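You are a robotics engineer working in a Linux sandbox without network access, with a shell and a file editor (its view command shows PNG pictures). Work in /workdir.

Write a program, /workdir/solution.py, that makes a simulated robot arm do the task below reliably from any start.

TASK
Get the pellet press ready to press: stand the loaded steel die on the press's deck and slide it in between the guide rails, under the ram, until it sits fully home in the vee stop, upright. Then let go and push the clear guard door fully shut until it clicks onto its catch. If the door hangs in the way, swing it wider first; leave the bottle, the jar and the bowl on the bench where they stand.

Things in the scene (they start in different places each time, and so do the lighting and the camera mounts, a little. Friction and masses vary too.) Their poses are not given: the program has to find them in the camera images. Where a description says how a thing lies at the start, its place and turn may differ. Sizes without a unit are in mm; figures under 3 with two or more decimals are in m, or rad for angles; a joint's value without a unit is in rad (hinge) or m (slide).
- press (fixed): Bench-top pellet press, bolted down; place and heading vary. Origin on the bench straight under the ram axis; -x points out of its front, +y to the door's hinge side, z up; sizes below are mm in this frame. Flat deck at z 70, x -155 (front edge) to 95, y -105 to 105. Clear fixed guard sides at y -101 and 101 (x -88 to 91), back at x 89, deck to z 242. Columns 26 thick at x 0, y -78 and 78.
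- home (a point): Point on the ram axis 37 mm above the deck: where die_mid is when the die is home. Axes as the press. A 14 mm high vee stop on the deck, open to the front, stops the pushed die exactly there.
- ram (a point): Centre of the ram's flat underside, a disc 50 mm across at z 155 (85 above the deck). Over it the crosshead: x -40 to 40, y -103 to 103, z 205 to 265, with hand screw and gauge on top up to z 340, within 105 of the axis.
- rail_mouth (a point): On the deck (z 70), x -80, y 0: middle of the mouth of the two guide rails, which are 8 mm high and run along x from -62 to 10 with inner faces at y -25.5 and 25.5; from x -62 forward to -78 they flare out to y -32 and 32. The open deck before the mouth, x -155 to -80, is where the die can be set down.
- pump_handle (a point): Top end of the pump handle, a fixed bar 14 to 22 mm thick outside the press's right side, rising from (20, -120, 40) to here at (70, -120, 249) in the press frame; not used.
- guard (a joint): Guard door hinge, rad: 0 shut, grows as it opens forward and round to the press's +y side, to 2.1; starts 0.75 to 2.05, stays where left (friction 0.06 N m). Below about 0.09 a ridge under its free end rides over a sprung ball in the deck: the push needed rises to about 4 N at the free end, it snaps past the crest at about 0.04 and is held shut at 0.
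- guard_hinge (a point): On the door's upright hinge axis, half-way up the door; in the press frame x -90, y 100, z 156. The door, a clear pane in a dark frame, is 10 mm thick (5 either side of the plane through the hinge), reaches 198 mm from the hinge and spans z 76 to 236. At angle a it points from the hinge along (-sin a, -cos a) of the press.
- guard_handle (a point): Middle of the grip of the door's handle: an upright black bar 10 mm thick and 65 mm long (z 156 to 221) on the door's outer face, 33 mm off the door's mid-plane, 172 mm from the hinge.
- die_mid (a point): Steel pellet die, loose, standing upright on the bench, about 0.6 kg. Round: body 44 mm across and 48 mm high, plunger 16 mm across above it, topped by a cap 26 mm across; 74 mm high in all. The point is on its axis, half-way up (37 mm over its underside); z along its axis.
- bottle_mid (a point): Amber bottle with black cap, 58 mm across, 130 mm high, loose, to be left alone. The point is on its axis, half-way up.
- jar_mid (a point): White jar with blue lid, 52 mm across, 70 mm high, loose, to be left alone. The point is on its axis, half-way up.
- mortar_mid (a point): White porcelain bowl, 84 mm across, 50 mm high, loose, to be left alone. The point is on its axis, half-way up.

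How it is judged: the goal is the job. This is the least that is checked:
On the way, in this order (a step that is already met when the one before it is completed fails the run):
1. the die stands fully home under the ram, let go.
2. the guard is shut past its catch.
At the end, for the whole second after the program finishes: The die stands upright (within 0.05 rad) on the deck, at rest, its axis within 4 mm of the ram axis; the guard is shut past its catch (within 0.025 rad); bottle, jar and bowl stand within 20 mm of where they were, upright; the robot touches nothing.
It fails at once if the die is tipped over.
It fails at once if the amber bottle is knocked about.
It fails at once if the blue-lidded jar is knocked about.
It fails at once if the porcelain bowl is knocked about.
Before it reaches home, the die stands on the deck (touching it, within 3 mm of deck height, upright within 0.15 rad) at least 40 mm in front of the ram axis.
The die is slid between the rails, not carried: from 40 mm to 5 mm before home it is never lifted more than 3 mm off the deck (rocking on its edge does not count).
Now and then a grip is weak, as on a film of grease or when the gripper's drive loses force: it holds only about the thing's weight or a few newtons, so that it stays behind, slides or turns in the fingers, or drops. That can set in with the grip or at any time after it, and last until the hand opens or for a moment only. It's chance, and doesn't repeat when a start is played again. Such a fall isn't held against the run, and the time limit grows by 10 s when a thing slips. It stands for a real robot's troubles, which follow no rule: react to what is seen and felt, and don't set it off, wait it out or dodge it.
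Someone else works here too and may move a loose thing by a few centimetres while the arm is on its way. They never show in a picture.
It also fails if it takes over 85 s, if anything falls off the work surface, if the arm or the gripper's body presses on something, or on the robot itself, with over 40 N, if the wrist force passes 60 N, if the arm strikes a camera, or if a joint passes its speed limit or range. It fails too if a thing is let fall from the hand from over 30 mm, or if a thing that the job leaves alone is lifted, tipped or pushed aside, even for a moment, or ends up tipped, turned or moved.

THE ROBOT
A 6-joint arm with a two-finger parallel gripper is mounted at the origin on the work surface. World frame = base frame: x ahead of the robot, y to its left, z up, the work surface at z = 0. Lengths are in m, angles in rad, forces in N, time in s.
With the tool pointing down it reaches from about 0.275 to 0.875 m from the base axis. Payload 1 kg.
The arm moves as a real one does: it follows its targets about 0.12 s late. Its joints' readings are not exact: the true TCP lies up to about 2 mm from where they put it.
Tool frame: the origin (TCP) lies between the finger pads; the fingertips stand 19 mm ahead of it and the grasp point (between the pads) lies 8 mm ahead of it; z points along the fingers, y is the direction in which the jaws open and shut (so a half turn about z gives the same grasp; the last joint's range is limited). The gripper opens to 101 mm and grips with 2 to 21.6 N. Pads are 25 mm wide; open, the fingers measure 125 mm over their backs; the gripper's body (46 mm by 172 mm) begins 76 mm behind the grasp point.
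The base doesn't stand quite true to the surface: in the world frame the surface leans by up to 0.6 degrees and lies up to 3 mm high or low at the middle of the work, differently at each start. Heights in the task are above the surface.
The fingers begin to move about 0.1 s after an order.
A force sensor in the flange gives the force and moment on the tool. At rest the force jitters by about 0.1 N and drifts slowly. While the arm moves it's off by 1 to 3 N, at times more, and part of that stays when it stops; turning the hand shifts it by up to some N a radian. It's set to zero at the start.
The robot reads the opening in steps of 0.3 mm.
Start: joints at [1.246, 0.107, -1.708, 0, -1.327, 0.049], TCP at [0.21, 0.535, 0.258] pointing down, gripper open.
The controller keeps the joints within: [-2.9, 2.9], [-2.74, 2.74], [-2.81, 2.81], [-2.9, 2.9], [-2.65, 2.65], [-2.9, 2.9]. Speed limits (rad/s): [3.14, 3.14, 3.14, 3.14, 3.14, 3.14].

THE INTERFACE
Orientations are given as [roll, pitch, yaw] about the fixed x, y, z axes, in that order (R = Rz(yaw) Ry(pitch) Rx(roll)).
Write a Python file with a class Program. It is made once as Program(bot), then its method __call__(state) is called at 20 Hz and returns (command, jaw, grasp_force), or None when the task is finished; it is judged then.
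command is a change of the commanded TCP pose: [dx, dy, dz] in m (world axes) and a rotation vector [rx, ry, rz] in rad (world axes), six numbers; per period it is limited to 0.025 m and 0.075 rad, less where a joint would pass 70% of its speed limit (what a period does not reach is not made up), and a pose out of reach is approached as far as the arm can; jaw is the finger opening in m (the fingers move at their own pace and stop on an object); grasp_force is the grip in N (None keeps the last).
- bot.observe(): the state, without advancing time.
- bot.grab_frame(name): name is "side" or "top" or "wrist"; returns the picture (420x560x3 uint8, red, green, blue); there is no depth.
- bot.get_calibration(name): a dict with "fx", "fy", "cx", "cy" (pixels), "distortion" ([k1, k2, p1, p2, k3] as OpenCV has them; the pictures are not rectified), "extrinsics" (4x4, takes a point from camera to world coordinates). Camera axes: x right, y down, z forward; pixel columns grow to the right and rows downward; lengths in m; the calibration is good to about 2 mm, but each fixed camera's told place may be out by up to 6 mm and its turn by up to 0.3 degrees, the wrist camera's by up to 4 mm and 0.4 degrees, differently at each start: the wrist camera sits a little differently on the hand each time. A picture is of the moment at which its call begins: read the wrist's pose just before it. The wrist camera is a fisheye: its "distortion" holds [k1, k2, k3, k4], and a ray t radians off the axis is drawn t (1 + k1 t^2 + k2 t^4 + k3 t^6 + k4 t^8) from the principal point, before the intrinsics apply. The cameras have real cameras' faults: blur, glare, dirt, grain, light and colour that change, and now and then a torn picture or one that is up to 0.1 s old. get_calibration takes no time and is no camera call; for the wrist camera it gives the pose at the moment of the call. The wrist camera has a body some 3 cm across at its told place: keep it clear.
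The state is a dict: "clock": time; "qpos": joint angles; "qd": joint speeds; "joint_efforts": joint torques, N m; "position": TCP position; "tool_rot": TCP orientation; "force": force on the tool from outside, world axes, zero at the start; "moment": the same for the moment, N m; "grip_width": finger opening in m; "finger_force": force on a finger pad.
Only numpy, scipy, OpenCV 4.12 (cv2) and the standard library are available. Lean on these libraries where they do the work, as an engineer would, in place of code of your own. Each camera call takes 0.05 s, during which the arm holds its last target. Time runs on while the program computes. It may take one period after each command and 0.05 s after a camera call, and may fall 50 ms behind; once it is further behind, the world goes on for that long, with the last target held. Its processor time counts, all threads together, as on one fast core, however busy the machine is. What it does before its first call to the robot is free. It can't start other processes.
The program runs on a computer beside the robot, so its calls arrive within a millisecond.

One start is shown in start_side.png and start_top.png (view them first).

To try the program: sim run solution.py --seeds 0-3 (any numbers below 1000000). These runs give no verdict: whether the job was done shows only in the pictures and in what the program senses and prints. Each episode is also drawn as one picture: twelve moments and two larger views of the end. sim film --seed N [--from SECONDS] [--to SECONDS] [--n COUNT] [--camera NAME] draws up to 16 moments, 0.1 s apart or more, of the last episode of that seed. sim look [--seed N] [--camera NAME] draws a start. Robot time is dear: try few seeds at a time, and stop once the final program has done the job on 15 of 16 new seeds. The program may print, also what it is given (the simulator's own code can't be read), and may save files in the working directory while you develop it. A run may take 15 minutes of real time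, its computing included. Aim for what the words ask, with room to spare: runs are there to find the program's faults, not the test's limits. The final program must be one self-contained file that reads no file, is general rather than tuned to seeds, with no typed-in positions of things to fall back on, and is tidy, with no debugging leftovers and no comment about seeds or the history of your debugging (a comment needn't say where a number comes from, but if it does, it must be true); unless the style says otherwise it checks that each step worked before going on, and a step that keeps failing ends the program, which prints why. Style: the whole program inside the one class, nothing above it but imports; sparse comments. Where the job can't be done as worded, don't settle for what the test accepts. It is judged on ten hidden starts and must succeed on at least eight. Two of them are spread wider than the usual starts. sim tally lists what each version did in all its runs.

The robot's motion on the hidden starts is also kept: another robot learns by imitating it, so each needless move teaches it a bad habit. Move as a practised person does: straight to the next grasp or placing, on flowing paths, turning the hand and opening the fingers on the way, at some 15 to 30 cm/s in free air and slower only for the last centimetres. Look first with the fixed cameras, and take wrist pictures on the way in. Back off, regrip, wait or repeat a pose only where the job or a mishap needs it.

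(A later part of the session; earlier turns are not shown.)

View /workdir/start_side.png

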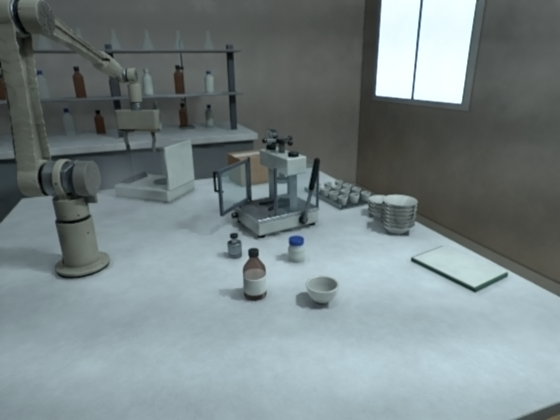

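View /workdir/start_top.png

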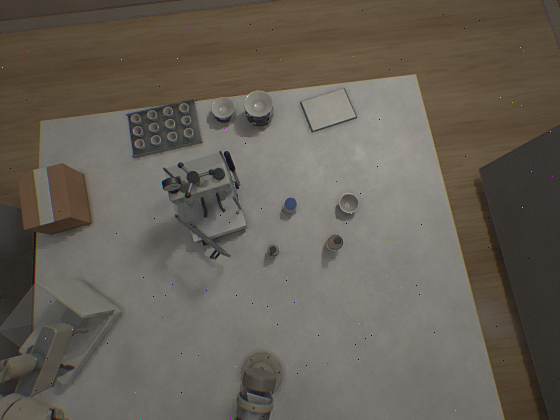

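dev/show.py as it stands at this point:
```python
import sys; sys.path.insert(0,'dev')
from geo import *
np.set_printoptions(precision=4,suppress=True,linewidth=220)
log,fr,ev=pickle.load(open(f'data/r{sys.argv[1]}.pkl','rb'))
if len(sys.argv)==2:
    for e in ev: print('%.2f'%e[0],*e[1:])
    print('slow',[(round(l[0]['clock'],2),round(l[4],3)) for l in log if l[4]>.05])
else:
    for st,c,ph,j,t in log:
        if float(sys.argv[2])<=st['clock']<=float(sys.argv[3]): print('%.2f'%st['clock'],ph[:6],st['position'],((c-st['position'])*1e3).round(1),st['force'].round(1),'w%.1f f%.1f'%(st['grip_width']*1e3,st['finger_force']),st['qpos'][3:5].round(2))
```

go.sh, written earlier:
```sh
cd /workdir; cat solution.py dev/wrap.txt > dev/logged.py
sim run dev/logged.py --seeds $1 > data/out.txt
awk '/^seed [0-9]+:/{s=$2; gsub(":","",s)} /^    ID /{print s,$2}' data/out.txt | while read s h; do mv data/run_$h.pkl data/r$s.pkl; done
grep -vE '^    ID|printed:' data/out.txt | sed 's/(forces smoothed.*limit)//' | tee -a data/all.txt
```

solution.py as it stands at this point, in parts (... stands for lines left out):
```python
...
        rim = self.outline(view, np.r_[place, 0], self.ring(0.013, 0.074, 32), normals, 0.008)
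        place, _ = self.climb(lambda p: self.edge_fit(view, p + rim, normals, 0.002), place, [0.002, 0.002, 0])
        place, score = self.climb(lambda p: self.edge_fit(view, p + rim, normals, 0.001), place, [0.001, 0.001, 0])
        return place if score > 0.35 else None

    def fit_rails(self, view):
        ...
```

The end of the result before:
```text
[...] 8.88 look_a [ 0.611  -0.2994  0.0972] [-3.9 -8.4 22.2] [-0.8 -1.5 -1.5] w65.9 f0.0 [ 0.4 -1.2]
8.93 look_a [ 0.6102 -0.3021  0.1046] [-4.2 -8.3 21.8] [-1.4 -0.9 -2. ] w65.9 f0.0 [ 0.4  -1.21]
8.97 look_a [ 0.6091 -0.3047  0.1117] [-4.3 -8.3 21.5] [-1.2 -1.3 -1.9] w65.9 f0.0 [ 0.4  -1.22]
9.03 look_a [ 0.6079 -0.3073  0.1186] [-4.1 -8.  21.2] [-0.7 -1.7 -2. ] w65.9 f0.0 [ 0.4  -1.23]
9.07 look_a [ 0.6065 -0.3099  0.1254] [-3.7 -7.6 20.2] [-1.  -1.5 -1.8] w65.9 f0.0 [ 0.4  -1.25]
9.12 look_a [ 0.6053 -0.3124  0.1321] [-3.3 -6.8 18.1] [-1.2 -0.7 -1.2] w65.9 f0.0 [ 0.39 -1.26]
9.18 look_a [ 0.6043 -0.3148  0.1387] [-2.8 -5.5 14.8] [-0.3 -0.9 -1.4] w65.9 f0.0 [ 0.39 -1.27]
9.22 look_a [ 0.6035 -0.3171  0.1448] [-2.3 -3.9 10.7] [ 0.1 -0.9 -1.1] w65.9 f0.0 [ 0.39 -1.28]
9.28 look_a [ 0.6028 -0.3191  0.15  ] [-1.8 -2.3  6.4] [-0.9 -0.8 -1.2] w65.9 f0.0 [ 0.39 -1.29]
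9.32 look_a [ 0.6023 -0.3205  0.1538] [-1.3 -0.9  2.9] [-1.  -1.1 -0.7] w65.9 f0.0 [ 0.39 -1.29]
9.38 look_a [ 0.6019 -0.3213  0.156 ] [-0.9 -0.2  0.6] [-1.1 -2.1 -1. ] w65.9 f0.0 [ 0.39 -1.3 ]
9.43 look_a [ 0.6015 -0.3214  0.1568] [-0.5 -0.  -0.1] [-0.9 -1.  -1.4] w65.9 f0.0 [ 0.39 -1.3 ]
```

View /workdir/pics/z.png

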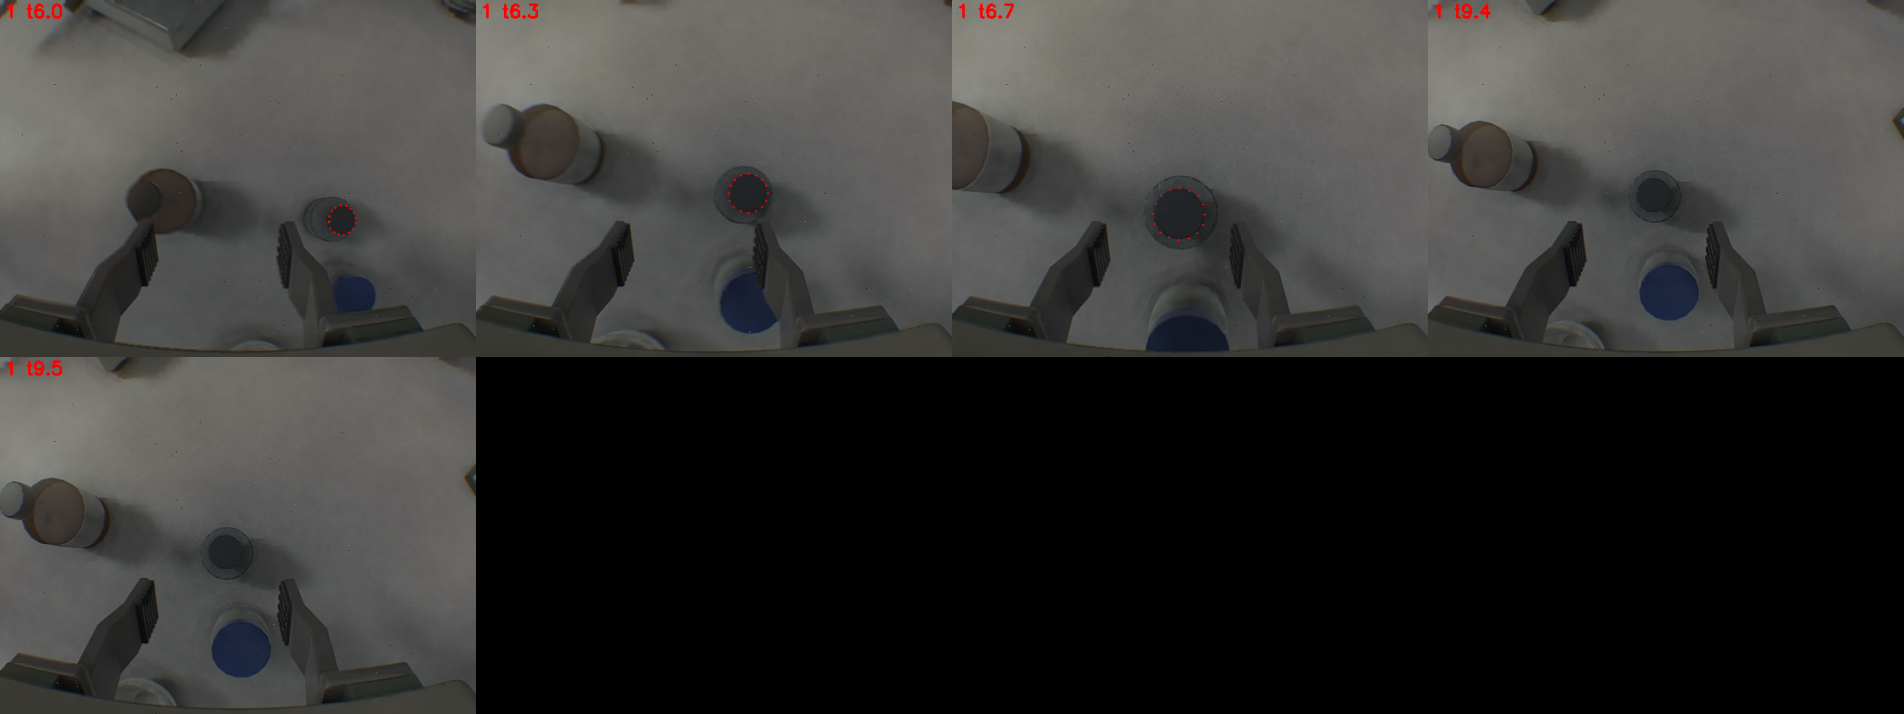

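```bash
cd /workdir; cp data/r1.pkl data/r1a.pkl; sed -i 's/return place if score > 0.35 else None/return place if score > 0.2 else None/' solution.py; bash dev/go.sh 1; python3 dev/show.py 1;  python3 dev/show.py 1 7.5 30
```

```text
seed 1: ran (22.34 s, 0.19 s of it while the program computed)
  peaks : {'wrist_N': 16.8, 'joint_speed': 0.45}
seed 1 drawn, picture: /workdir/pics/film_30_1.png
1 run
0.00 5 door 1.15
0.00 5 survey [0.6757 0.1261 0.     0.4264] 1.15 {'jar': array([ 0.59 , -0.358]), 'bottle': array([ 0.49 , -0.186]), 'bowl': array([ 0.47 , -0.386]), 'die': array([ 0.618, -0.282])}
0.00 5 >widen_door
0.00 5 curve [0.33  0.268 0.194 0.123 0.109 0.066 0.042 0.033 0.022 0.03 ]
4.24 5 >reach_die
4.24 5 curve [0.027 0.07  0.088 0.082 0.072 0.057 0.039 0.052 0.052 0.024]
4.24 5 aim [ 0.6169 -0.2848  0.0414  0.38    1.1991] [0.0268]
5.99 6 die [ 0.618 -0.282  0.   ] [ 0.6181 -0.29    0.    ]
6.34 7 die [ 0.6181 -0.29    0.    ] [ 0.6176 -0.2917  0.    ]
6.69 8 die [ 0.6178 -0.2908  0.    ] [ 0.6178 -0.292   0.    ]
7.29 8 >grip_die
7.34 10 door 1.81
7.64 10 >carry_die
7.64 10 curve [0.021 0.04  0.039 0.041 0.045 0.06  0.059 0.05  0.047 0.024]
9.79 11 rails [0.6757 0.1261 0.     0.4264] [0.6708 0.1193 0.0041 0.4594]
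9.99 12 rails [0.6708 0.1193 0.0041 0.4594] [0.6711 0.1186 0.0041 0.4393]
11.19 12 halt [-0.109  -0.0005  0.1083] [-5.443  -1.0796 -4.3786]
11.29 13 rails [0.6711 0.1186 0.0041 0.4393] [0.6712 0.1188 0.0035 0.4435]
11.29 13 die [0.576  0.0731 0.0735] [0.5783 0.0826 0.0735]
11.39 13 >push_home
15.64 13 halt [-0.0358  0.002   0.0984] [-15.5991  -4.5634   1.7936]
15.64 13 >shut_door
15.64 13 curve [0.026 0.031 0.057 0.047 0.046 0.055 0.057 0.049 0.031 0.026]
20.44 13 halt [-0.116  -0.0361  0.229 ] [-16.7641  -7.023    6.6109]
slow [(0.0, 0.326)]
7.54 grip_d [ 0.6169 -0.2945  0.042 ] [-0.2  0.1 -0.6] [-0.9 -1.2 -1.2] w50.5 f0.0 [ 0.41 -1.14]
7.59 grip_d [ 0.6186 -0.2955  0.042 ] [-1.9  1.  -0.6] [ 3.6 -2.7 -4.5] w43.7 f13.3 [ 0.41 -1.14]
7.64 carry_ [ 0.6177 -0.2949  0.0419] [-0.9  0.5 -0. ] [ 0.7 -1.5 -2.1] w43.7 f21.6 [ 0.41 -1.14]
7.69 carry_ [ 0.6171 -0.2947  0.042 ] [-0.4  0.3  1.3] [-0.3 -1.6 -1.7] w43.7 f21.6 [ 0.41 -1.14]
7.74 carry_ [ 0.6171 -0.2947  0.042 ] [-0.4  0.3  3.8] [ 0.2 -1.6 -1.8] w43.7 f21.6 [ 0.41 -1.14]
7.79 carry_ [ 0.6171 -0.2947  0.042 ] [-0.4  0.3  7.4] [ 0.2 -1.8 -2.1] w43.7 f21.6 [ 0.41 -1.14]
7.84 carry_ [ 0.617  -0.2946  0.042 ] [-0.3  0.3 12.3] [ 1.  -1.4 -4.3] w43.7 f21.6 [ 0.41 -1.14]
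7.89 carry_ [ 0.6155 -0.2939  0.0421] [ 1.1  0.1 18.2] [ 1.1 -1.7 -7.3] w43.7 f21.6 [ 0.41 -1.14]
7.94 carry_ [ 0.6123 -0.2923  0.0425] [ 3.7  0.2 24.7] [-0.  -1.5 -8.6] w43.7 f21.6 [ 0.41 -1.15]
7.99 carry_ [ 0.6096 -0.2908  0.0443] [ 5.6  1.6 30.3] [-1.6 -0.3 -9.6] w43.7 f21.6 [ 0.41 -1.16]
8.04 carry_ [ 0.6092 -0.2902  0.0491] [ 4.6  5.7 33.5] [ -2.3  -0.8 -11.4] w43.7 f21.6 [ 0.41 -1.17]
8.09 carry_ [ 0.6108 -0.2901  0.0574] [ 1.2 12.  33.2] [ -1.   -1.3 -10.3] w43.7 f21.6 [ 0.41 -1.17]
8.14 carry_ [ 0.6128 -0.2895  0.0683] [-3.  19.1 30.2] [ 0.1 -2.  -8.5] w43.7 f21.6 [ 0.41 -1.17]
8.19 carry_ [ 0.6139 -0.287   0.0798] [-6.6 25.5 26.3] [ 0.1 -1.6 -8.5] w43.7 f21.6 [ 0.41 -1.17]
8.24 carry_ [ 0.6135 -0.282   0.09  ] [-8.8 30.  22.9] [-0.3 -2.5 -7.8] w43.7 f21.6 [ 0.41 -1.17]
8.29 carry_ [ 0.6112 -0.2744  0.0984] [-9.2 32.2 20.9] [-1.2 -2.  -6.7] w43.7 f21.6 [ 0.41 -1.16]
8.34 carry_ [ 0.608  -0.265   0.1055] [-8.7 32.8 19.7] [-0.8 -2.6 -8.4] w43.7 f21.6 [ 0.41 -1.16]
8.39 carry_ [ 0.6047 -0.2549  0.1119] [-8.1 33.  18.7] [-1.2 -1.8 -8. ] w43.7 f21.6 [ 0.42 -1.15]
8.44 carry_ [ 0.6017 -0.2449  0.1183] [-7.9 33.4 17.5] [-1.7 -1.3 -8.9] w43.7 f21.6 [ 0.42 -1.14]
8.49 carry_ [ 0.5991 -0.2349  0.1247] [-7.9 34.1 16. ] [-0.7 -1.2 -9.3] w43.7 f21.6 [ 0.42 -1.13]
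8.54 carry_ [ 0.5966 -0.2248  0.131 ] [-8.  34.7 14.4] [-1.7 -1.1 -9. ] w43.7 f21.6 [ 0.42 -1.12]
8.59 carry_ [ 0.5939 -0.2143  0.1367] [-8.  35.1 13. ] [-1.8 -1.  -8.6] w43.7 f21.6 [ 0.42 -1.1 ]
8.64 carry_ [ 0.5911 -0.2035  0.1418] [-7.8 35.3 11.9] [-2.3 -1.8 -8.2] w43.7 f21.6 [ 0.42 -1.09]
8.69 carry_ [ 0.5881 -0.1924  0.1465] [-7.4 35.3 11.1] [-2.2 -1.9 -9.2] w43.7 f21.6 [ 0.42 -1.08]
8.74 carry_ [ 0.5852 -0.1813  0.1509] [-7.  35.3 10.3] [-2.  -2.4 -9. ] w43.7 f21.6 [ 0.42 -1.07]
8.79 carry_ [ 0.5823 -0.1702  0.1551] [-6.6 35.5  9.5] [-1.7 -1.8 -8.7] w43.7 f21.6 [ 0.42 -1.05]
8.84 carry_ [ 0.5796 -0.1591  0.1591] [-6.2 35.7  8.6] [-2.  -2.8 -7.9] w43.7 f21.6 [ 0.42 -1.04]
8.89 carry_ [ 0.5769 -0.1479  0.1628] [-5.9 35.9  7.7] [-3.1 -2.8 -9.1] w43.7 f21.6 [ 0.41 -1.02]
8.94 carry_ [ 0.5743 -0.1366  0.1664] [-5.5 36.1  6.8] [-3.6 -1.8 -9. ] w43.7 f21.6 [ 0.41 -1.01]
8.99 carry_ [ 0.5717 -0.1252  0.1696] [-5.  36.2  5.9] [-3.  -2.2 -8.6] w43.7 f21.6 [ 0.4 -1. ]
9.04 carry_ [ 0.5691 -0.1137  0.1726] [-4.5 36.4  5. ] [-2.7 -2.2 -8.9] w43.7 f21.6 [ 0.39 -0.98]
9.09 carry_ [ 0.5666 -0.1022  0.1752] [-3.9 36.5  4.2] [-3.6 -2.  -8.9] w43.7 f21.6 [ 0.38 -0.97]
9.14 carry_ [ 0.5642 -0.0906  0.1776] [-3.2 36.7  3.2] [-3.4 -1.3 -7.8] w43.7 f21.6 [ 0.37 -0.96]
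9.19 carry_ [ 0.5619 -0.0789  0.1798] [-2.6 36.9  2.1] [-3.1 -1.9 -7.4] w43.7 f21.6 [ 0.36 -0.94]
9.24 carry_ [ 0.5597 -0.0672  0.1816] [-1.8 37.   0.9] [-3.2 -1.4 -7.8] w43.7 f21.6 [ 0.35 -0.93]
9.29 carry_ [ 0.5577 -0.0554  0.1831] [-1.  37.2 -0.5] [-3.4 -0.6 -8.1] w43.7 f21.6 [ 0.33 -0.92]
9.34 carry_ [ 0.5559 -0.0436  0.1843] [-0.  37.3 -2. ] [-4.5 -2.4 -8.2] w43.7 f21.6 [ 0.32 -0.9 ]
9.39 carry_ [ 0.5542 -0.0318  0.185 ] [ 1.1 37.3 -3.8] [-4.7 -1.7 -8.9] w43.7 f21.6 [ 0.3  -0.89]
9.44 carry_ [ 0.5528 -0.0199  0.1853] [ 2.4 37.3 -5.9] [-4.7 -1.4 -7.3] w43.7 f21.6 [ 0.28 -0.88]
9.49 carry_ [ 0.5516 -0.0081  0.185 ] [ 3.9 36.9 -8.3] [-4.8 -0.9 -9. ] w43.7 f21.6 [ 0.27 -0.86]
9.54 carry_ [0.5509 0.0038 0.1841] [  5.7  36.2 -11.4] [-4.5 -1.  -7.8] w43.7 f21.6 [ 0.25 -0.85]
9.59 carry_ [0.5506 0.0155 0.1826] [  7.8  34.7 -14.8] [-4.9 -1.  -7.2] w43.7 f21.6 [ 0.23 -0.84]
9.64 carry_ [0.5508 0.0271 0.1802] [  9.9  32.1 -18.2] [-5.  -1.7 -8.2] w43.7 f21.6 [ 0.22 -0.82]
9.69 carry_ [0.5515 0.0382 0.177 ] [ 12.   28.2 -21.3] [-4.1 -0.9 -7.3] w43.7 f21.6 [ 0.21 -0.81]
9.74 carry_ [0.5531 0.0487 0.1728] [ 14.8  25.1 -26.2] [-4.5 -1.  -6.7] w43.7 f21.6 [ 0.2 -0.8]
9.79 carry_ [0.5555 0.058  0.1675] [ 16.   19.4 -28.5] [-4.6 -1.3 -6.5] w43.7 f21.6 [ 0.19 -0.78]
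9.89 carry_ [0.5608 0.0724 0.1532] [ 11.9   5.3 -18.1] [-2.3  1.  -9.2] w43.7 f21.6 [ 0.18 -0.74]
9.94 carry_ [0.5611 0.0752 0.1466] [ 11.9   0.7 -15.9] [-5.8 -0.4 -9.1] w43.7 f21.6 [ 0.18 -0.73]
9.99 carry_ [0.5635 0.0765 0.1409] [  8.8  -3.3 -14.1] [-6.8 -1.3 -9.1] w43.7 f21.6 [ 0.17 -0.72]
10.09 carry_ [0.5704 0.0766 0.1334] [ 1.3 -4.8 -9. ] [-2.8 -1.1 -8.8] w43.7 f21.6 [ 0.17 -0.7 ]
10.14 carry_ [0.5706 0.0756 0.1313] [ 0.6 -4.5 -9. ] [-4.7 -1.9 -7.7] w43.7 f21.6 [ 0.17 -0.69]
10.19 carry_ [0.5716 0.0747 0.1293] [-0.6 -3.9 -8.6] [-4.3  0.3 -7.8] w43.7 f21.6 [ 0.18 -0.69]
10.24 carry_ [0.5725 0.0728 0.1274] [-1.7 -1.7 -8. ] [-3.7 -1.3 -7.8] w43.7 f21.6 [ 0.18 -0.68]
10.29 carry_ [0.5724 0.071  0.1254] [-1.6  0.2 -6.9] [-3.5 -2.6 -7.8] w43.7 f21.6 [ 0.18 -0.68]
10.34 carry_ [0.5718 0.0708 0.1231] [-1.1  0.6 -5.3] [-3.8 -1.9 -8.1] w43.7 f21.6 [ 0.18 -0.67]
10.39 carry_ [0.5709 0.0712 0.1209] [-0.3  0.3 -3.7] [-4.5 -1.  -8.6] w43.7 f21.6 [ 0.18 -0.67]
10.44 carry_ [0.5702 0.0711 0.1191] [ 0.5  0.4 -2.5] [-4.6 -1.  -7.9] w43.7 f21.6 [ 0.18 -0.67]
10.49 carry_ [0.5702 0.0707 0.118 ] [ 0.5  0.8 -2. ] [-4.6 -1.5 -8.6] w43.7 f21.6 [ 0.18 -0.66]
10.54 carry_ [0.5706 0.0708 0.1176] [ 0.1  0.7 -2.2] [-4.6 -1.4 -8.6] w43.7 f21.6 [ 0.18 -0.66]
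10.59 carry_ [0.5711 0.0711 0.1175] [-0.4  0.4 -2.7] [-4.4 -1.  -8.3] w43.7 f21.6 [ 0.18 -0.66]
10.64 carry_ [0.5715 0.0712 0.1173] [-0.8  0.2 -3.1] [-4.2 -1.4 -8.1] w43.7 f21.6 [ 0.18 -0.66]
10.69 carry_ [0.5716 0.0712 0.1168] [-0.9  0.2 -3.2] [-4.3 -1.5 -8.1] w43.7 f21.6 [ 0.18 -0.66]
10.74 carry_ [0.5713 0.0713 0.116 ] [-0.7  0.2 -3. ] [-4.  -1.3 -8.1] w43.7 f21.6 [ 0.19 -0.66]
10.79 carry_ [0.5709 0.0714 0.115 ] [-0.2  0.  -2.6] [-4.4 -1.1 -8. ] w43.7 f21.6 [ 0.19 -0.66]
10.84 carry_ [0.5706 0.0715 0.114 ] [ 0.1 -0.  -2.2] [-4.6 -1.1 -8.2] w43.7 f21.6 [ 0.19 -0.65]
10.89 carry_ [0.5705 0.0715 0.1132] [ 0.2 -0.  -2. ] [-4.4 -1.  -8.4] w43.7 f21.6 [ 0.19 -0.65]
10.94 carry_ [0.5706 0.0715 0.1127] [ 0.1 -0.  -2.1] [-4.4 -1.1 -7.9] w43.7 f21.6 [ 0.19 -0.65]
10.99 carry_ [0.5708 0.0716 0.1125] [-0.1 -0.1 -2.5] [-4.4 -1.6 -8. ] w43.7 f21.6 [ 0.19 -0.65]
11.04 carry_ [0.5715 0.0717 0.1124] [-0.8 -0.2 -3. ] [-4.9 -1.4 -6.5] w43.7 f21.6 [ 0.19 -0.65]
11.09 carry_ [0.5719 0.0717 0.1124] [-1.2 -0.2 -3.6] [-5.  -1.5 -6.2] w43.7 f21.6 [ 0.19 -0.65]
11.14 carry_ [0.5722 0.0717 0.1124] [-1.6 -0.3 -4.2] [-5.1 -1.2 -5.6] w43.7 f21.6 [ 0.19 -0.65]
11.19 carry_ [0.5727 0.0718 0.1124] [-0.  0.  0.] [-5.4 -1.1 -4.4] w43.7 f21.6 [ 0.19 -0.64]
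11.24 carry_ [0.5732 0.0718 0.1124] [-0.5 -0.   0. ] [-5.6 -1.1 -3.9] w43.7 f21.6 [ 0.19 -0.64]
11.29 carry_ [0.5733 0.0718 0.1124] [-0.6 -0.   0. ] [-4.6 -1.6 -4.1] w43.7 f21.6 [ 0.19 -0.64]
11.39 push_h [0.577  0.0722 0.1169] [-4.7 -0.6 -4.6] [-3.7 -1.5 -1.4] w52.5 f0.0 [ 0.19 -0.64]
11.44 push_h [0.5784 0.0724 0.1186] [-7.1 -1.2 -6.5] [-3.8 -1.8 -0.6] w56.1 f0.0 [ 0.19 -0.64]
11.49 push_h [0.5771 0.0723 0.1173] [-7.7 -1.9 -5.8] [-4.  -1.6 -1.5] w57.4 f0.0 [ 0.19 -0.65]
11.54 push_h [0.5751 0.0723 0.1153] [-8.4 -3.1 -4.5] [-4.9 -1.3 -1.5] w57.7 f0.0 [ 0.19 -0.65]
11.59 push_h [0.5736 0.0722 0.1142] [-10.6  -4.6  -4.4] [-4.6 -1.1 -1.6] w58.0 f0.0 [ 0.19 -0.64]
11.64 push_h [0.5722 0.0715 0.114 ] [-13.3  -5.7  -5.3] [-3.8 -1.5 -1.2] w58.0 f0.0 [ 0.2  -0.63]
11.69 push_h [0.5698 0.0704 0.1136] [-15.5  -6.6  -6.1] [-4.1 -1.1 -1.7] w58.0 f0.0 [ 0.22 -0.62]
11.74 push_h [0.5661 0.069  0.1125] [-16.3  -7.2  -6.2] [-3.5 -1.5 -1. ] w58.0 f0.0 [ 0.24 -0.6 ]
11.79 push_h [0.5617 0.0673 0.1111] [-16.1  -7.3  -6. ] [-3.8 -1.  -1.5] w58.0 f0.0 [ 0.26 -0.58]
11.84 push_h [0.5569 0.0654 0.1098] [-15.1  -7.   -5.6] [-4.6 -1.9 -0.6] w58.0 f0.0 [ 0.3  -0.55]
11.89 push_h [0.5523 0.0635 0.1086] [-13.3  -6.3  -5.2] [-4.5 -0.7 -1. ] w58.0 f0.0 [ 0.33 -0.53]
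11.94 push_h [0.5478 0.0616 0.1075] [-10.7  -5.2  -4.6] [-4.3 -1.8 -1.5] w58.0 f0.0 [ 0.37 -0.51]
11.99 push_h [0.5438 0.0598 0.1063] [-7.7 -3.9 -3.7] [-4.1 -2.4 -1.9] w58.0 f0.0 [ 0.4 -0.5]
12.04 push_h [0.5404 0.0583 0.1053] [-4.7 -2.6 -2.8] [-4.2 -1.6 -2. ] w58.0 f0.0 [ 0.44 -0.49]
12.09 push_h [0.5381 0.0572 0.1046] [-2.4 -1.5 -2.1] [-4.4 -1.6 -2.5] w58.0 f0.0 [ 0.46 -0.48]
12.14 push_h [0.5368 0.0565 0.1043] [-1.1 -0.8 -1.8] [-5.  -1.2 -2.5] w54.8 f0.0 [ 0.48 -0.47]
12.19 push_h [0.5364 0.0561 0.1044] [-0.7 -0.4 -1.8] [-4.9 -1.2 -2. ] w49.2 f0.0 [ 0.49 -0.47]
12.24 push_h [0.5366 0.056  0.1045] [-0.9 -0.3 -2. ] [-4.6 -1.3 -1.7] w42.4 f0.0 [ 0.49 -0.47]
12.29 push_h [0.5368 0.056  0.1046] [-1.1 -0.2 -2.1] [-4.3 -1.3 -1.7] w35.5 f0.0 [ 0.49 -0.47]
12.34 push_h [0.5368 0.056  0.1046] [-0.7 -0.1 -2.1] [-4.5 -1.6 -2.2] w28.4 f0.0 [ 0.5  -0.47]
12.39 push_h [0.5367 0.0561 0.1045] [ 0.   0.1 -2. ] [-4.3 -1.5 -2.1] w21.2 f0.0 [ 0.5  -0.47]
12.44 push_h [0.5367 0.0561 0.1043] [ 1.1  0.7 -1.7] [-4.4 -1.6 -1.6] w16.6 f0.0 [ 0.5  -0.47]
12.49 push_h [0.5367 0.056  0.1038] [ 2.6  1.3 -1.3] [-4.7 -1.3 -1.3] w15.0 f0.0 [ 0.5  -0.47]
12.54 push_h [0.5366 0.0561 0.103 ] [ 4.4  2.2 -0.5] [-5.  -1.5 -1.7] w14.3 f0.0 [ 0.5  -0.47]
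12.59 push_h [0.5367 0.0565 0.1021] [6.1 2.6 0.5] [-4.7 -0.7 -1.9] w14.0 f0.0 [ 0.5  -0.47]
12.64 push_h [0.5378 0.0571 0.1017] [6.9 2.8 0.9] [-5.2 -1.4 -1.8] w14.0 f0.0 [ 0.49 -0.47]
12.69 push_h [0.5398 0.0577 0.1019] [6.9 2.9 0.6] [-5.3 -1.3 -1.3] w14.0 f0.0 [ 0.49 -0.46]
12.74 push_h [0.5412 0.0585 0.1018] [7.6 2.8 0.7] [-7.5 -2.8 -0.5] w14.0 f1.0 [ 0.49 -0.46]
12.79 push_h [0.543  0.0591 0.1016] [8.1 2.9 0.9] [-7.2 -2.7 -0.9] w14.0 f1.0 [ 0.49 -0.46]
12.84 push_h [0.5453 0.0601 0.1018] [8.2 2.5 0.8] [-5.5 -1.9 -2. ] w14.0 f0.7 [ 0.5  -0.46]
12.89 push_h [0.5474 0.0611 0.1017] [8.6 2.1 0.8] [-5.7 -2.3 -2.3] w14.0 f0.7 [ 0.52 -0.45]
12.94 push_h [0.5494 0.0622 0.1015] [9.2 1.7 1.1] [-5.9 -2.  -1.9] w14.0 f0.8 [ 0.53 -0.44]
12.99 push_h [0.5515 0.0632 0.1013] [9.5 1.3 1.2] [-5.7 -2.6 -2.2] w14.0 f0.7 [ 0.56 -0.43]
13.04 push_h [0.5538 0.064  0.1011] [9.8 1.1 1.4] [-6.5 -1.9 -2.1] w14.0 f0.7 [ 0.59 -0.42]
13.09 push_h [0.5561 0.0647 0.1008] [10.   1.1  1.7] [-6.2 -1.1 -3.1] w14.0 f0.7 [ 0.62 -0.41]
13.14 push_h [0.5584 0.0654 0.1006] [10.2  1.   1.9] [-6.3 -1.3 -2.4] w14.0 f0.7 [ 0.66 -0.41]
13.19 push_h [0.5608 0.0661 0.1004] [10.3  0.9  2.1] [-6.8 -1.6 -3.1] w14.0 f0.7 [ 0.69 -0.4 ]
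13.24 push_h [0.5632 0.0668 0.1003] [10.4  0.9  2.3] [-5.7 -1.6 -3.4] w14.0 f0.7 [ 0.73 -0.39]
13.29 push_h [0.5657 0.0673 0.1001] [10.5  0.9  2.4] [-6.1 -1.3 -3.5] w14.0 f0.7 [ 0.77 -0.38]
13.34 push_h [0.5681 0.0679 0.0999] [10.8  1.2  2.6] [-5.8 -1.8 -4. ] w14.0 f0.7 [ 0.81 -0.38]
13.39 push_h [0.5706 0.0684 0.0998] [11.2  1.6  2.8] [-6.5 -1.4 -4.4] w14.0 f0.7 [ 0.86 -0.37]
13.44 push_h [0.5731 0.069  0.0996] [11.8  2.4  2.9] [-6.9 -2.3 -4.4] w14.0 f0.7 [ 0.9  -0.37]
13.49 push_h [0.5757 0.0696 0.0994] [12.6  3.2  3.2] [-7.  -2.1 -4.2] w14.0 f0.7 [ 0.94 -0.36]
13.54 push_h [0.5785 0.0703 0.0991] [13.4  4.2  3.4] [-6.7 -2.  -4.2] w14.0 f0.7 [ 0.97 -0.36]
13.59 push_h [0.5816 0.0712 0.099 ] [13.9  5.   3.5] [-6.6 -2.8 -4.4] w14.0 f0.7 [ 1.   -0.36]
13.64 push_h [0.5849 0.0723 0.099 ] [14.2  5.6  3.6] [-6.3 -2.  -4.9] w14.0 f0.7 [ 1.02 -0.35]
13.69 push_h [0.5885 0.0735 0.099 ] [14.2  6.2  3.5] [-6.2 -2.4 -4.9] w14.0 f0.7 [ 1.02 -0.35]
13.74 push_h [0.5924 0.075  0.0993] [13.9  6.3  3.2] [-5.9 -2.6 -4.2] w14.0 f0.7 [ 1.03 -0.35]
13.79 push_h [0.5966 0.0769 0.1002] [13.3  6.2  2.4] [-5.9 -2.3 -4.8] w14.0 f0.7 [ 1.03 -0.35]
13.84 push_h [0.601  0.0787 0.1011] [12.6  6.   1.4] [-6.  -2.2 -5.1] w14.0 f0.7 [ 1.03 -0.34]
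13.89 push_h [0.6052 0.0806 0.1019] [12.   5.9  0.6] [-6.  -2.7 -4.5] w14.0 f0.6 [ 1.02 -0.34]
13.94 push_h [0.609  0.0823 0.1023] [11.5  5.7  0.2] [-6.1 -2.  -4.4] w14.0 f0.6 [ 1.02 -0.34]
13.99 push_h [0.6126 0.0841 0.1023] [10.8  5.3  0.2] [-5.5 -2.3 -4. ] w14.0 f0.7 [ 1.02 -0.34]
14.04 push_h [0.616  0.0859 0.1023] [9.7 4.6 0.3] [-6.  -2.6 -3.6] w14.0 f0.7 [ 1.01 -0.33]
14.09 push_h [0.6194 0.0876 0.1023] [7.9 3.7 0.2] [-6.  -2.  -3.9] w14.0 f0.6 [ 1.01 -0.33]
14.14 push_h [0.6224 0.0891 0.1024] [5.9 2.7 0.1] [-6.1 -1.9 -3.9] w14.0 f0.6 [ 1.01 -0.33]
14.19 push_h [0.6249 0.0904 0.1027] [ 4.1  1.7 -0.2] [-5.3 -2.2 -3.1] w14.0 f0.6 [ 1.01 -0.33]
14.24 push_h [0.6268 0.0912 0.1028] [ 2.7  1.1 -0.3] [-5.8 -1.7 -3.7] w14.0 f0.6 [ 1.   -0.33]
14.29 push_h [0.628  0.0918 0.1028] [ 2.1  0.8 -0.3] [-5.9 -1.5 -3.7] w14.0 f0.6 [ 1.   -0.33]
14.34 push_h [0.6287 0.0922 0.1027] [ 1.9  0.7 -0.2] [-6.6 -2.  -3.7] w14.0 f0.7 [ 1.   -0.33]
14.39 push_h [0.6293 0.0924 0.1027] [ 1.9  0.7 -0.2] [-6.4 -2.2 -4. ] w14.0 f0.7 [ 1.   -0.33]
14.44 push_h [0.6298 0.0927 0.1027] [ 1.9  0.7 -0.2] [-6.8 -2.1 -4.5] w14.0 f0.7 [ 1.   -0.33]
14.49 push_h [0.6303 0.0929 0.1027] [ 1.9  0.7 -0.2] [-6.5 -2.1 -3.7] w14.0 f0.7 [ 1.   -0.33]
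14.54 push_h [0.6308 0.0931 0.1027] [ 1.9  0.8 -0.2] [-6.4 -1.9 -3.8] w14.0 f0.7 [ 1.   -0.33]
14.59 push_h [0.6314 0.0934 0.1027] [ 1.9  0.8 -0.2] [-6.3 -2.  -4.1] w14.0 f0.7 [ 1.   -0.33]
14.64 push_h [0.632  0.0936 0.1027] [ 1.9  0.8 -0.2] [-6.5 -1.8 -3.8] w14.0 f0.7 [ 1.   -0.32]
14.69 push_h [0.6325 0.0939 0.1027] [ 1.9  0.8 -0.2] [-6.3 -2.4 -4.2] w14.0 f0.7 [ 1.   -0.32]
14.74 push_h [0.6331 0.0942 0.1027] [ 1.9  0.8 -0.2] [-6.5 -2.4 -3.6] w14.0 f0.7 [ 1.   -0.32]
14.79 push_h [0.6336 0.0944 0.1027] [ 1.9  0.8 -0.2] [-6.1 -2.5 -3.9] w14.0 f0.7 [ 0.99 -0.32]
14.84 push_h [0.6342 0.0947 0.1027] [ 1.8  0.8 -0.2] [-6.2 -2.1 -3.6] w14.0 f0.7 [ 0.99 -0.32]
14.89 push_h [0.6347 0.095  0.1027] [ 1.8  0.7 -0.2] [-6.1 -2.2 -4.2] w14.0 f0.7 [ 0.99 -0.32]
14.94 push_h [0.6353 0.0952 0.1027] [ 1.8  0.7 -0.2] [-6.7 -2.1 -4.1] w14.0 f0.7 [ 0.99 -0.32]
14.99 push_h [0.6359 0.0955 0.1027] [ 1.8  0.8 -0.2] [-6.2 -2.  -3.8] w14.0 f0.6 [ 0.99 -0.32]
15.04 push_h [0.6364 0.0958 0.1027] [ 1.8  0.7 -0.2] [-6.1 -2.3 -3.9] w14.0 f0.7 [ 0.99 -0.32]
15.09 push_h [0.6369 0.096  0.1027] [ 1.8  0.7 -0.2] [-6.4 -2.6 -3.6] w14.0 f0.7 [ 0.99 -0.32]
15.14 push_h [0.6375 0.0963 0.1027] [ 1.8  0.7 -0.2] [-6.3 -2.6 -3.8] w14.0 f0.7 [ 0.99 -0.32]
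15.19 push_h [0.638  0.0965 0.1027] [ 1.8  0.7 -0.2] [-6.5 -2.5 -4.2] w14.0 f0.7 [ 0.99 -0.32]
15.24 push_h [0.6384 0.0969 0.1026] [ 2.   0.6 -0.1] [-6.9 -2.3 -3.7] w14.0 f1.2 [ 0.99 -0.32]
15.29 push_h [0.6386 0.0971 0.1025] [2.3 0.6 0.1] [-8.2 -2.9 -2.9] w14.0 f1.7 [ 0.99 -0.32]
15.34 push_h [0.6389 0.0975 0.1024] [2.6 0.5 0.2] [-8.8 -3.  -2.8] w14.0 f2.0 [ 0.99 -0.32]
15.39 push_h [0.6392 0.0981 0.1023] [2.8 0.2 0.2] [-9.6 -2.9 -1.9] w14.0 f2.3 [ 0.99 -0.32]
15.44 push_h [0.6395 0.0986 0.1022] [ 3.  -0.   0.3] [-10.2  -3.   -0.9] w14.0 f2.7 [ 0.99 -0.32]
15.49 push_h [0.6399 0.099  0.1022] [ 3.2 -0.2  0.4] [-11.   -3.1  -0.9] w14.0 f3.0 [ 0.98 -0.32]
15.54 push_h [0.6402 0.0995 0.1021] [ 3.5 -0.4  0.4] [-11.7  -2.9  -0.6] w14.0 f3.2 [ 0.98 -0.32]
15.59 push_h [0.6404 0.0997 0.102 ] [ 3.7 -0.4  0.5] [-13.4  -3.7   0.4] w14.0 f4.0 [ 0.98 -0.32]
15.64 shut_d [0.6406 0.0998 0.1019] [-0.4 -0.2  0.3] [-15.6  -4.6   1.8] w14.0 f5.1 [ 0.98 -0.32]
15.69 shut_d [0.6407 0.0999 0.1018] [-1.5 -0.8  1.1] [-16.8  -5.2   2.9] w14.0 f5.9 [ 0.98 -0.33]
15.74 shut_d [0.6407 0.0999 0.1019] [-3.4 -1.7  2.4] [-15.7  -4.4   1.9] w14.0 f5.3 [ 0.98 -0.32]
15.79 shut_d [0.6403 0.0997 0.1021] [-6.  -3.1  4.2] [-10.6  -3.5  -1.8] w11.1 f5.6 [ 0.98 -0.32]
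15.84 shut_d [0.6391 0.0991 0.1022] [-9.3 -4.7  7.2] [-8.2 -2.8 -4. ] w5.2 f2.2 [ 0.97 -0.32]
15.89 shut_d [0.6383 0.0982 0.1037] [-13.9  -6.5   9.5] [-5.1 -1.5 -4.9] w2.0 f0.1 [ 0.97 -0.32]
15.94 shut_d [0.6371 0.0973 0.1079] [-18.8  -8.7   9.6] [-3.7 -1.6 -3.1] w0.7 f0.0 [ 0.95 -0.32]
15.99 shut_d [0.6345 0.0956 0.1127] [-22.8 -10.4   9.4] [-4.1 -1.7 -2.8] w0.3 f0.0 [ 0.92 -0.33]
16.04 shut_d [0.6298 0.0931 0.1166] [-25.  -11.4  10.2] [-4.2 -1.6 -3.7] w0.3 f0.0 [ 0.89 -0.34]
16.09 shut_d [0.6234 0.0905 0.1202] [-25.4 -12.2  11.3] [-5.4 -2.2 -3.7] w0.3 f0.0 [ 0.85 -0.35]
16.14 shut_d [0.6167 0.0876 0.1244] [-25.5 -12.8  11.9] [-5.5 -1.5 -3.6] w0.3 f0.0 [ 0.82 -0.36]
16.19 shut_d [0.6102 0.0843 0.1294] [-25.8 -12.9  11.6] [-5.  -1.6 -3.3] w0.3 f0.0 [ 0.78 -0.38]
16.24 shut_d [0.6037 0.0809 0.1348] [-26.  -12.8  11.2] [-4.7 -0.2 -2.9] w0.3 f0.0 [ 0.74 -0.39]
16.29 shut_d [0.597  0.0776 0.1399] [-25.7 -12.6  11.9] [-4.3 -1.  -2.3] w0.3 f0.0 [ 0.7  -0.41]
16.34 shut_d [0.5901 0.0742 0.1448] [-25.  -12.   14.1] [-4.9 -1.6 -2.5] w0.3 f0.0 [ 0.67 -0.43]
16.39 shut_d [0.5832 0.0709 0.1497] [-24.5 -11.2  17.5] [-4.3 -0.9 -2.9] w0.3 f0.0 [ 0.64 -0.44]
16.44 shut_d [0.5763 0.0678 0.1551] [-24.3 -10.   21.8] [-4.8 -1.1 -2.9] w0.3 f0.0 [ 0.61 -0.46]
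16.49 shut_d [0.5696 0.0648 0.1616] [-24.5  -8.4  26.2] [-5.2 -1.5 -3.2] w0.3 f0.0 [ 0.58 -0.49]
16.54 shut_d [0.563  0.0623 0.1694] [-25.4  -6.5  29.7] [-5.3 -2.  -3.3] w0.3 f0.0 [ 0.56 -0.51]
16.59 shut_d [0.5562 0.0602 0.1787] [-26.5  -4.4  31.9] [-5.  -1.2 -3.3] w0.3 f0.0 [ 0.53 -0.53]
16.64 shut_d [0.5493 0.0587 0.1892] [-27.7  -2.   32.6] [-3.9 -2.2 -2.7] w0.3 f0.0 [ 0.51 -0.56]
16.69 shut_d [0.542  0.0578 0.2006] [-28.6   0.7  32.3] [-3.6 -2.  -2.5] w0.3 f0.0 [ 0.48 -0.59]
16.74 shut_d [0.5344 0.0573 0.2124] [-29.5   3.8  31.3] [-4.3 -0.8 -2.3] w0.3 f0.0 [ 0.45 -0.62]
16.79 shut_d [0.5264 0.0578 0.224 ] [-30.    6.9  30. ] [-4.8 -1.7 -2.6] w0.3 f0.0 [ 0.43 -0.65]
16.84 shut_d [0.5181 0.0593 0.2354] [-30.3   9.8  28.7] [-3.7 -1.7 -3.5] w0.3 f0.0 [ 0.4  -0.68]
16.89 shut_d [0.5096 0.0617 0.2463] [-30.5  12.9  27.1] [-3.8 -2.  -2.3] w0.3 f0.0 [ 0.37 -0.71]
16.94 shut_d [0.5009 0.065  0.2569] [-30.5  16.   25.3] [-4.1 -2.  -1.1] w0.3 f0.0 [ 0.34 -0.75]
16.99 shut_d [0.4921 0.0693 0.2671] [-30.4  19.   23.1] [-5.1 -1.8 -1.4] w0.3 f0.0 [ 0.31 -0.78]
17.04 shut_d [0.4832 0.0744 0.2765] [-30.1  22.2  20.8] [-4.6 -2.2 -2.2] w0.3 f0.0 [ 0.28 -0.81]
17.09 shut_d [0.4739 0.0805 0.2846] [-29.2  25.2  18.5] [-4.8 -1.9 -2.5] w0.3 f0.0 [ 0.25 -0.85]
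17.14 shut_d [0.4648 0.0875 0.2922] [-28.3  28.3  15.4] [-4.9 -1.6 -2.6] w0.3 f0.0 [ 0.21 -0.88]
17.19 shut_d [0.4562 0.0955 0.2996] [-27.3  31.3  10.7] [-4.6 -1.  -3.5] w0.3 f0.0 [ 0.18 -0.91]
17.24 shut_d [0.4478 0.1045 0.3063] [-25.9  33.8   4.4] [-4.4 -2.6 -2.8] w0.3 f0.0 [ 0.15 -0.94]
17.29 shut_d [0.4398 0.1143 0.3116] [-23.6  35.5  -3.2] [-4.2 -2.6 -1.9] w0.3 f0.0 [ 0.12 -0.96]
17.34 shut_d [0.4321 0.125  0.3151] [-20.1  35.6 -12. ] [-4.9 -2.8 -3.2] w0.3 f0.0 [ 0.09 -0.98]
17.39 shut_d [0.4252 0.1364 0.3164] [-15.6  33.8 -21.4] [-4.8 -2.8 -2.2] w0.3 f0.0 [ 0.07 -1.  ]
17.44 shut_d [0.4195 0.1479 0.3154] [-10.5  30.  -30.5] [-4.9 -1.5 -0.6] w0.3 f0.0 [ 0.04 -1.01]
17.49 shut_d [0.4151 0.159  0.3119] [ -5.2  24.4 -38.2] [-4.6 -1.7 -1. ] w0.3 f0.0 [ 0.02 -1.01]
17.54 shut_d [0.4128 0.1691 0.306 ] [ -0.9  17.8 -43.3] [-4.7  0.2 -0.3] w0.3 f0.0 [ 0. -1.]
17.59 shut_d [0.4115 0.1774 0.2969] [  2.7  11.4 -44.3] [-5.  -0.1 -0.9] w0.3 f0.0 [-0.01 -0.99]
17.64 shut_d [0.4114 0.1835 0.2854] [  5.1   5.8 -41.2] [-5.5 -0.7 -1.6] w0.3 f0.0 [-0.02 -0.97]
17.69 shut_d [0.4122 0.1875 0.2733] [  6.    0.9 -35.1] [-4.4  0.2 -1.8] w0.3 f0.0 [-0.02 -0.94]
17.74 shut_d [0.4137 0.1898 0.2622] [  5.4  -3.7 -27.8] [-4.8  0.6 -2.2] w0.3 f0.0 [-0.03 -0.92]
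17.79 shut_d [0.4154 0.1906 0.2528] [  4.1  -7.9 -20.5] [-4.  -1.1 -2.5] w0.3 f0.0 [-0.03 -0.9 ]
17.84 shut_d [0.4168 0.19   0.2456] [  2.6 -11.7 -14. ] [-4.2 -0.3 -2.2] w0.3 f0.0 [-0.03 -0.89]
17.89 shut_d [0.4181 0.1881 0.2407] [  1.1 -14.7  -9.2] [-4.  -0.4 -1.6] w0.3 f0.0 [-0.02 -0.88]
17.94 shut_d [0.4191 0.1848 0.2377] [  0.1 -16.5  -6.2] [-3.8 -0.6 -2. ] w0.3 f0.0 [-0.02 -0.87]
17.99 shut_d [0.4194 0.1807 0.2359] [ -0.1 -17.6  -4.4] [-4.5 -0.8 -2. ] w0.3 f0.0 [-0.02 -0.87]
18.04 shut_d [0.4197 0.1758 0.2349] [  0.1 -18.7  -3.4] [-4.3 -0.6 -2.1] w0.3 f0.0 [-0.01 -0.87]
18.09 shut_d [0.4198 0.1708 0.2346] [  0.9 -20.4  -3.1] [-3.8 -1.7 -1.6] w0.3 f0.0 [-0.   -0.87]
18.14 shut_d [0.4202 0.1655 0.2348] [  2.  -22.6  -3.2] [-4.3 -1.1 -1.8] w0.3 f0.0 [ 0.01 -0.87]
18.19 shut_d [0.4207 0.1604 0.2349] [  3.3 -25.6  -3.4] [-4.5  2.6 -1.4] w0.3 f0.2 [ 0.02 -0.87]
18.24 shut_d [0.4216 0.1539 0.235 ] [  5.  -27.5  -3.4] [-3.9  0.5 -1.6] w0.3 f0.7 [ 0.03 -0.88]
18.29 shut_d [0.423  0.1463 0.2352] [  6.5 -28.4  -3.6] [-4.2 -0.1 -2.1] w0.3 f0.2 [ 0.04 -0.88]
18.34 shut_d [0.4249 0.1388 0.2353] [  8.1 -29.1  -3.8] [-3.7  0.8 -1.4] w0.3 f0.4 [ 0.05 -0.88]
18.39 shut_d [0.4273 0.1305 0.2352] [  9.7 -28.8  -3.7] [-2.9 -0.1 -1.7] w0.3 f0.5 [ 0.07 -0.88]
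18.44 shut_d [0.4298 0.1221 0.2351] [ 11.7 -28.1  -3.6] [-4.2  1.5 -0.8] w0.3 f0.2 [ 0.08 -0.89]
18.49 shut_d [0.433  0.1142 0.235 ] [ 13.5 -27.7  -3.5] [-5.2  1.4 -0.9] w0.3 f0.5 [ 0.1  -0.89]
18.54 shut_d [0.4368 0.1058 0.2349] [ 15.3 -26.3  -3.4] [-5.2 -0.2 -0.7] w0.3 f0.5 [ 0.11 -0.89]
18.59 shut_d [0.441  0.0979 0.2347] [ 17.  -25.1  -3.2] [-4.9  0.7 -1.8] w0.3 f0.5 [ 0.13 -0.89]
18.64 shut_d [0.4456 0.0904 0.2345] [ 18.8 -23.9  -3. ] [-4.4 -0.1 -0.9] w0.3 f0.6 [ 0.14 -0.89]
18.69 shut_d [0.4507 0.0831 0.2344] [ 20.5 -22.5  -2.8] [-4.4 -0.4 -1.2] w0.3 f0.5 [ 0.15 -0.89]
18.74 shut_d [0.4564 0.0763 0.2342] [ 21.9 -21.   -2.7] [-5.4 -0.2 -1.1] w0.3 f0.5 [ 0.17 -0.89]
18.79 shut_d [0.4625 0.0698 0.234 ] [ 23.3 -19.5  -2.5] [-5.5  0.5 -1. ] w0.3 f0.5 [ 0.18 -0.89]
18.84 shut_d [0.469  0.0638 0.2338] [ 24.6 -17.8  -2.3] [-5.4  0.6 -1.2] w0.3 f0.5 [ 0.19 -0.88]
18.89 shut_d [0.476  0.0582 0.2336] [ 25.8 -16.1  -2.1] [-5.7 -0.3 -0.7] w0.3 f0.5 [ 0.2  -0.88]
18.94 shut_d [0.4833 0.0531 0.2334] [ 26.8 -14.2  -1.9] [-5.3 -0.6 -1.6] w0.3 f0.5 [ 0.21 -0.88]
18.99 shut_d [0.4909 0.0486 0.2332] [ 27.7 -12.4  -1.7] [-5.7  0.3 -1.9] w0.3 f0.5 [ 0.21 -0.88]
19.04 shut_d [0.4988 0.0445 0.233 ] [ 28.5 -10.4  -1.5] [-5.8 -0.7 -1.7] w0.3 f0.5 [ 0.22 -0.87]
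19.09 shut_d [0.507  0.041  0.2328] [29.2 -8.5 -1.3] [-5.5 -0.6 -1.8] w0.3 f0.5 [ 0.23 -0.87]
19.14 shut_d [0.5153 0.038  0.2326] [29.6 -6.4 -1.1] [-5.6 -1.4 -1.9] w0.3 f0.5 [ 0.23 -0.87]
19.19 shut_d [0.5239 0.0356 0.2324] [29.3 -4.5 -0.9] [-5.9 -0.9 -1.7] w0.3 f0.5 [ 0.24 -0.86]
19.24 shut_d [0.5326 0.0338 0.2322] [28.1 -2.7 -0.7] [-4.8 -0.5 -1.4] w0.3 f0.4 [ 0.24 -0.86]
19.29 shut_d [0.5413 0.0325 0.232 ] [25.7 -1.1 -0.5] [-5.  -0.6 -2.4] w0.3 f0.4 [ 0.24 -0.86]
19.34 shut_d [0.5497 0.0318 0.2318] [22.3  0.1 -0.3] [-5.6 -0.8 -2. ] w0.3 f0.4 [ 0.24 -0.85]
19.39 shut_d [0.5575 0.0314 0.2317] [18.2  0.8 -0.1] [-4.6 -2.  -1.9] w0.3 f0.3 [ 0.24 -0.85]
19.44 shut_d [0.5642 0.0315 0.2315] [14.3  1.1  0. ] [-4.7 -1.2 -1.6] w0.3 f0.3 [ 0.24 -0.85]
19.49 shut_d [0.5697 0.0315 0.2314] [11.   1.4  0.1] [-4.8 -1.  -1.4] w0.3 f0.2 [ 0.24 -0.85]
19.54 shut_d [0.5739 0.0315 0.2313] [8.8 1.6 0.2] [-5.1 -2.1 -1.8] w0.3 f0.2 [ 0.24 -0.85]
19.59 shut_d [0.577  0.032  0.2313] [7.5 1.4 0.2] [-5.2 -1.5 -1.7] w0.3 f0.2 [ 0.24 -0.84]
19.64 shut_d [0.5776 0.0321 0.231 ] [8.5 1.5 0.5] [-11.   -2.7   2.1] w0.3 f2.6 [ 0.24 -0.85]
19.69 shut_d [0.578  0.0322 0.2311] [9.3 1.6 0.4] [-14.5  -3.5   4. ] w0.3 f4.5 [ 0.24 -0.86]
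19.74 shut_d [0.5799 0.0328 0.2311] [8.4 1.3 0.4] [-13.3  -2.8   3.1] w0.3 f3.9 [ 0.24 -0.86]
19.79 shut_d [0.5828 0.0338 0.2311] [6.2 0.6 0.4] [-8.5 -1.3  0. ] w0.3 f1.8 [ 0.24 -0.85]
19.84 shut_d [0.5865 0.034  0.2313] [3.  0.6 0.2] [-4.  -1.3 -2.1] w0.3 f0.0 [ 0.24 -0.84]
19.89 shut_d [0.5886 0.0331 0.2319] [ 1.5  1.7 -0.4] [-4.6 -1.6 -2. ] w0.3 f0.0 [ 0.24 -0.84]
19.94 shut_d [0.5894 0.0335 0.2325] [ 1.2  1.6 -1. ] [-5.  -2.3 -1.6] w0.3 f0.5 [ 0.24 -0.84]
19.99 shut_d [0.5895 0.0335 0.2324] [ 1.7  1.9 -0.9] [-6.6 -2.7  0. ] w0.3 f1.0 [ 0.24 -0.84]
20.04 shut_d [0.5896 0.0336 0.2325] [ 2.1  2.1 -0.9] [-8.1 -3.7  0.7] w0.3 f1.9 [ 0.24 -0.84]
20.09 shut_d [0.5897 0.0336 0.2324] [ 2.6  2.3 -0.9] [-9.  -3.9  1.3] w0.3 f2.6 [ 0.24 -0.84]
20.14 shut_d [0.5897 0.0336 0.2324] [ 3.1  2.5 -0.9] [-10.8  -4.8   2.7] w0.3 f3.4 [ 0.24 -0.85]
20.19 shut_d [0.5898 0.0336 0.2324] [ 3.6  2.8 -0.9] [-12.   -5.2   3.2] w0.3 f4.1 [ 0.24 -0.85]
20.24 shut_d [0.5898 0.0336 0.2324] [ 4.   3.  -0.9] [-13.   -5.8   3.9] w0.3 f4.6 [ 0.24 -0.85]
20.29 shut_d [0.5899 0.0337 0.2325] [ 4.5  3.3 -0.9] [-14.   -5.9   4.5] w0.3 f5.2 [ 0.24 -0.85]
20.34 shut_d [0.5899 0.0337 0.2325] [ 5.   3.5 -0.9] [-14.9  -6.3   5.3] w0.3 f5.8 [ 0.24 -0.85]
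20.39 shut_d [0.59   0.0337 0.2325] [ 5.5  3.8 -1. ] [-15.8  -6.9   6.3] w0.3 f6.3 [ 0.23 -0.85]
20.44 shut_d [0.59   0.0337 0.2325] [-0.4 -0.2  0.2] [-16.8  -7.    6.6] w0.3 f6.9 [ 0.23 -0.86]
20.49 shut_d [0.5901 0.0337 0.2325] [-1.5 -0.7  0.8] [-17.8  -7.5   7.4] w0.3 f7.4 [ 0.23 -0.86]
20.54 shut_d [0.59   0.0336 0.2325] [-3.4 -1.6  1.9] [-15.2  -5.9   5.1] w0.3 f6.1 [ 0.23 -0.86]
20.59 shut_d [0.5897 0.0336 0.2326] [-6.3 -3.   3.6] [-8.7 -4.  -0.1] w0.3 f2.2 [ 0.24 -0.85]
20.64 shut_d [0.5894 0.0335 0.2327] [-10.3  -5.    5.8] [-5.  -1.8 -2.6] w0.3 f0.3 [ 0.24 -0.84]
20.69 shut_d [0.5881 0.0331 0.2339] [-13.5  -6.8   7.2] [-4.  -1.5 -1.9] w0.3 f0.0 [ 0.24 -0.84]
20.74 shut_d [0.585  0.0318 0.2363] [-14.8  -7.6   7.1] [-4.4 -1.3 -1.9] w0.3 f0.0 [ 0.24 -0.85]
20.79 shut_d [0.5815 0.03   0.2391] [-14.7  -7.3   6.3] [-4.  -0.8 -1. ] w0.3 f0.0 [ 0.25 -0.86]
20.84 shut_d [0.577  0.0279 0.2416] [-12.4  -6.3   5. ] [-4.1 -1.6 -1.5] w0.3 f0.0 [ 0.25 -0.86]
20.89 shut_d [0.5724 0.0258 0.244 ] [-9.  -4.8  3.3] [-5.2 -2.4 -1.9] w0.3 f0.0 [ 0.25 -0.87]
20.94 shut_d [0.5689 0.024  0.2461] [-6.  -3.2  1.3] [-4.7 -1.4 -1.9] w0.3 f0.0 [ 0.25 -0.88]
20.99  [0.5665 0.0226 0.2478] [-3.5 -1.8 -0.3] [-4.4 -1.4 -1.8] w0.3 f0.0 [ 0.25 -0.88]
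```

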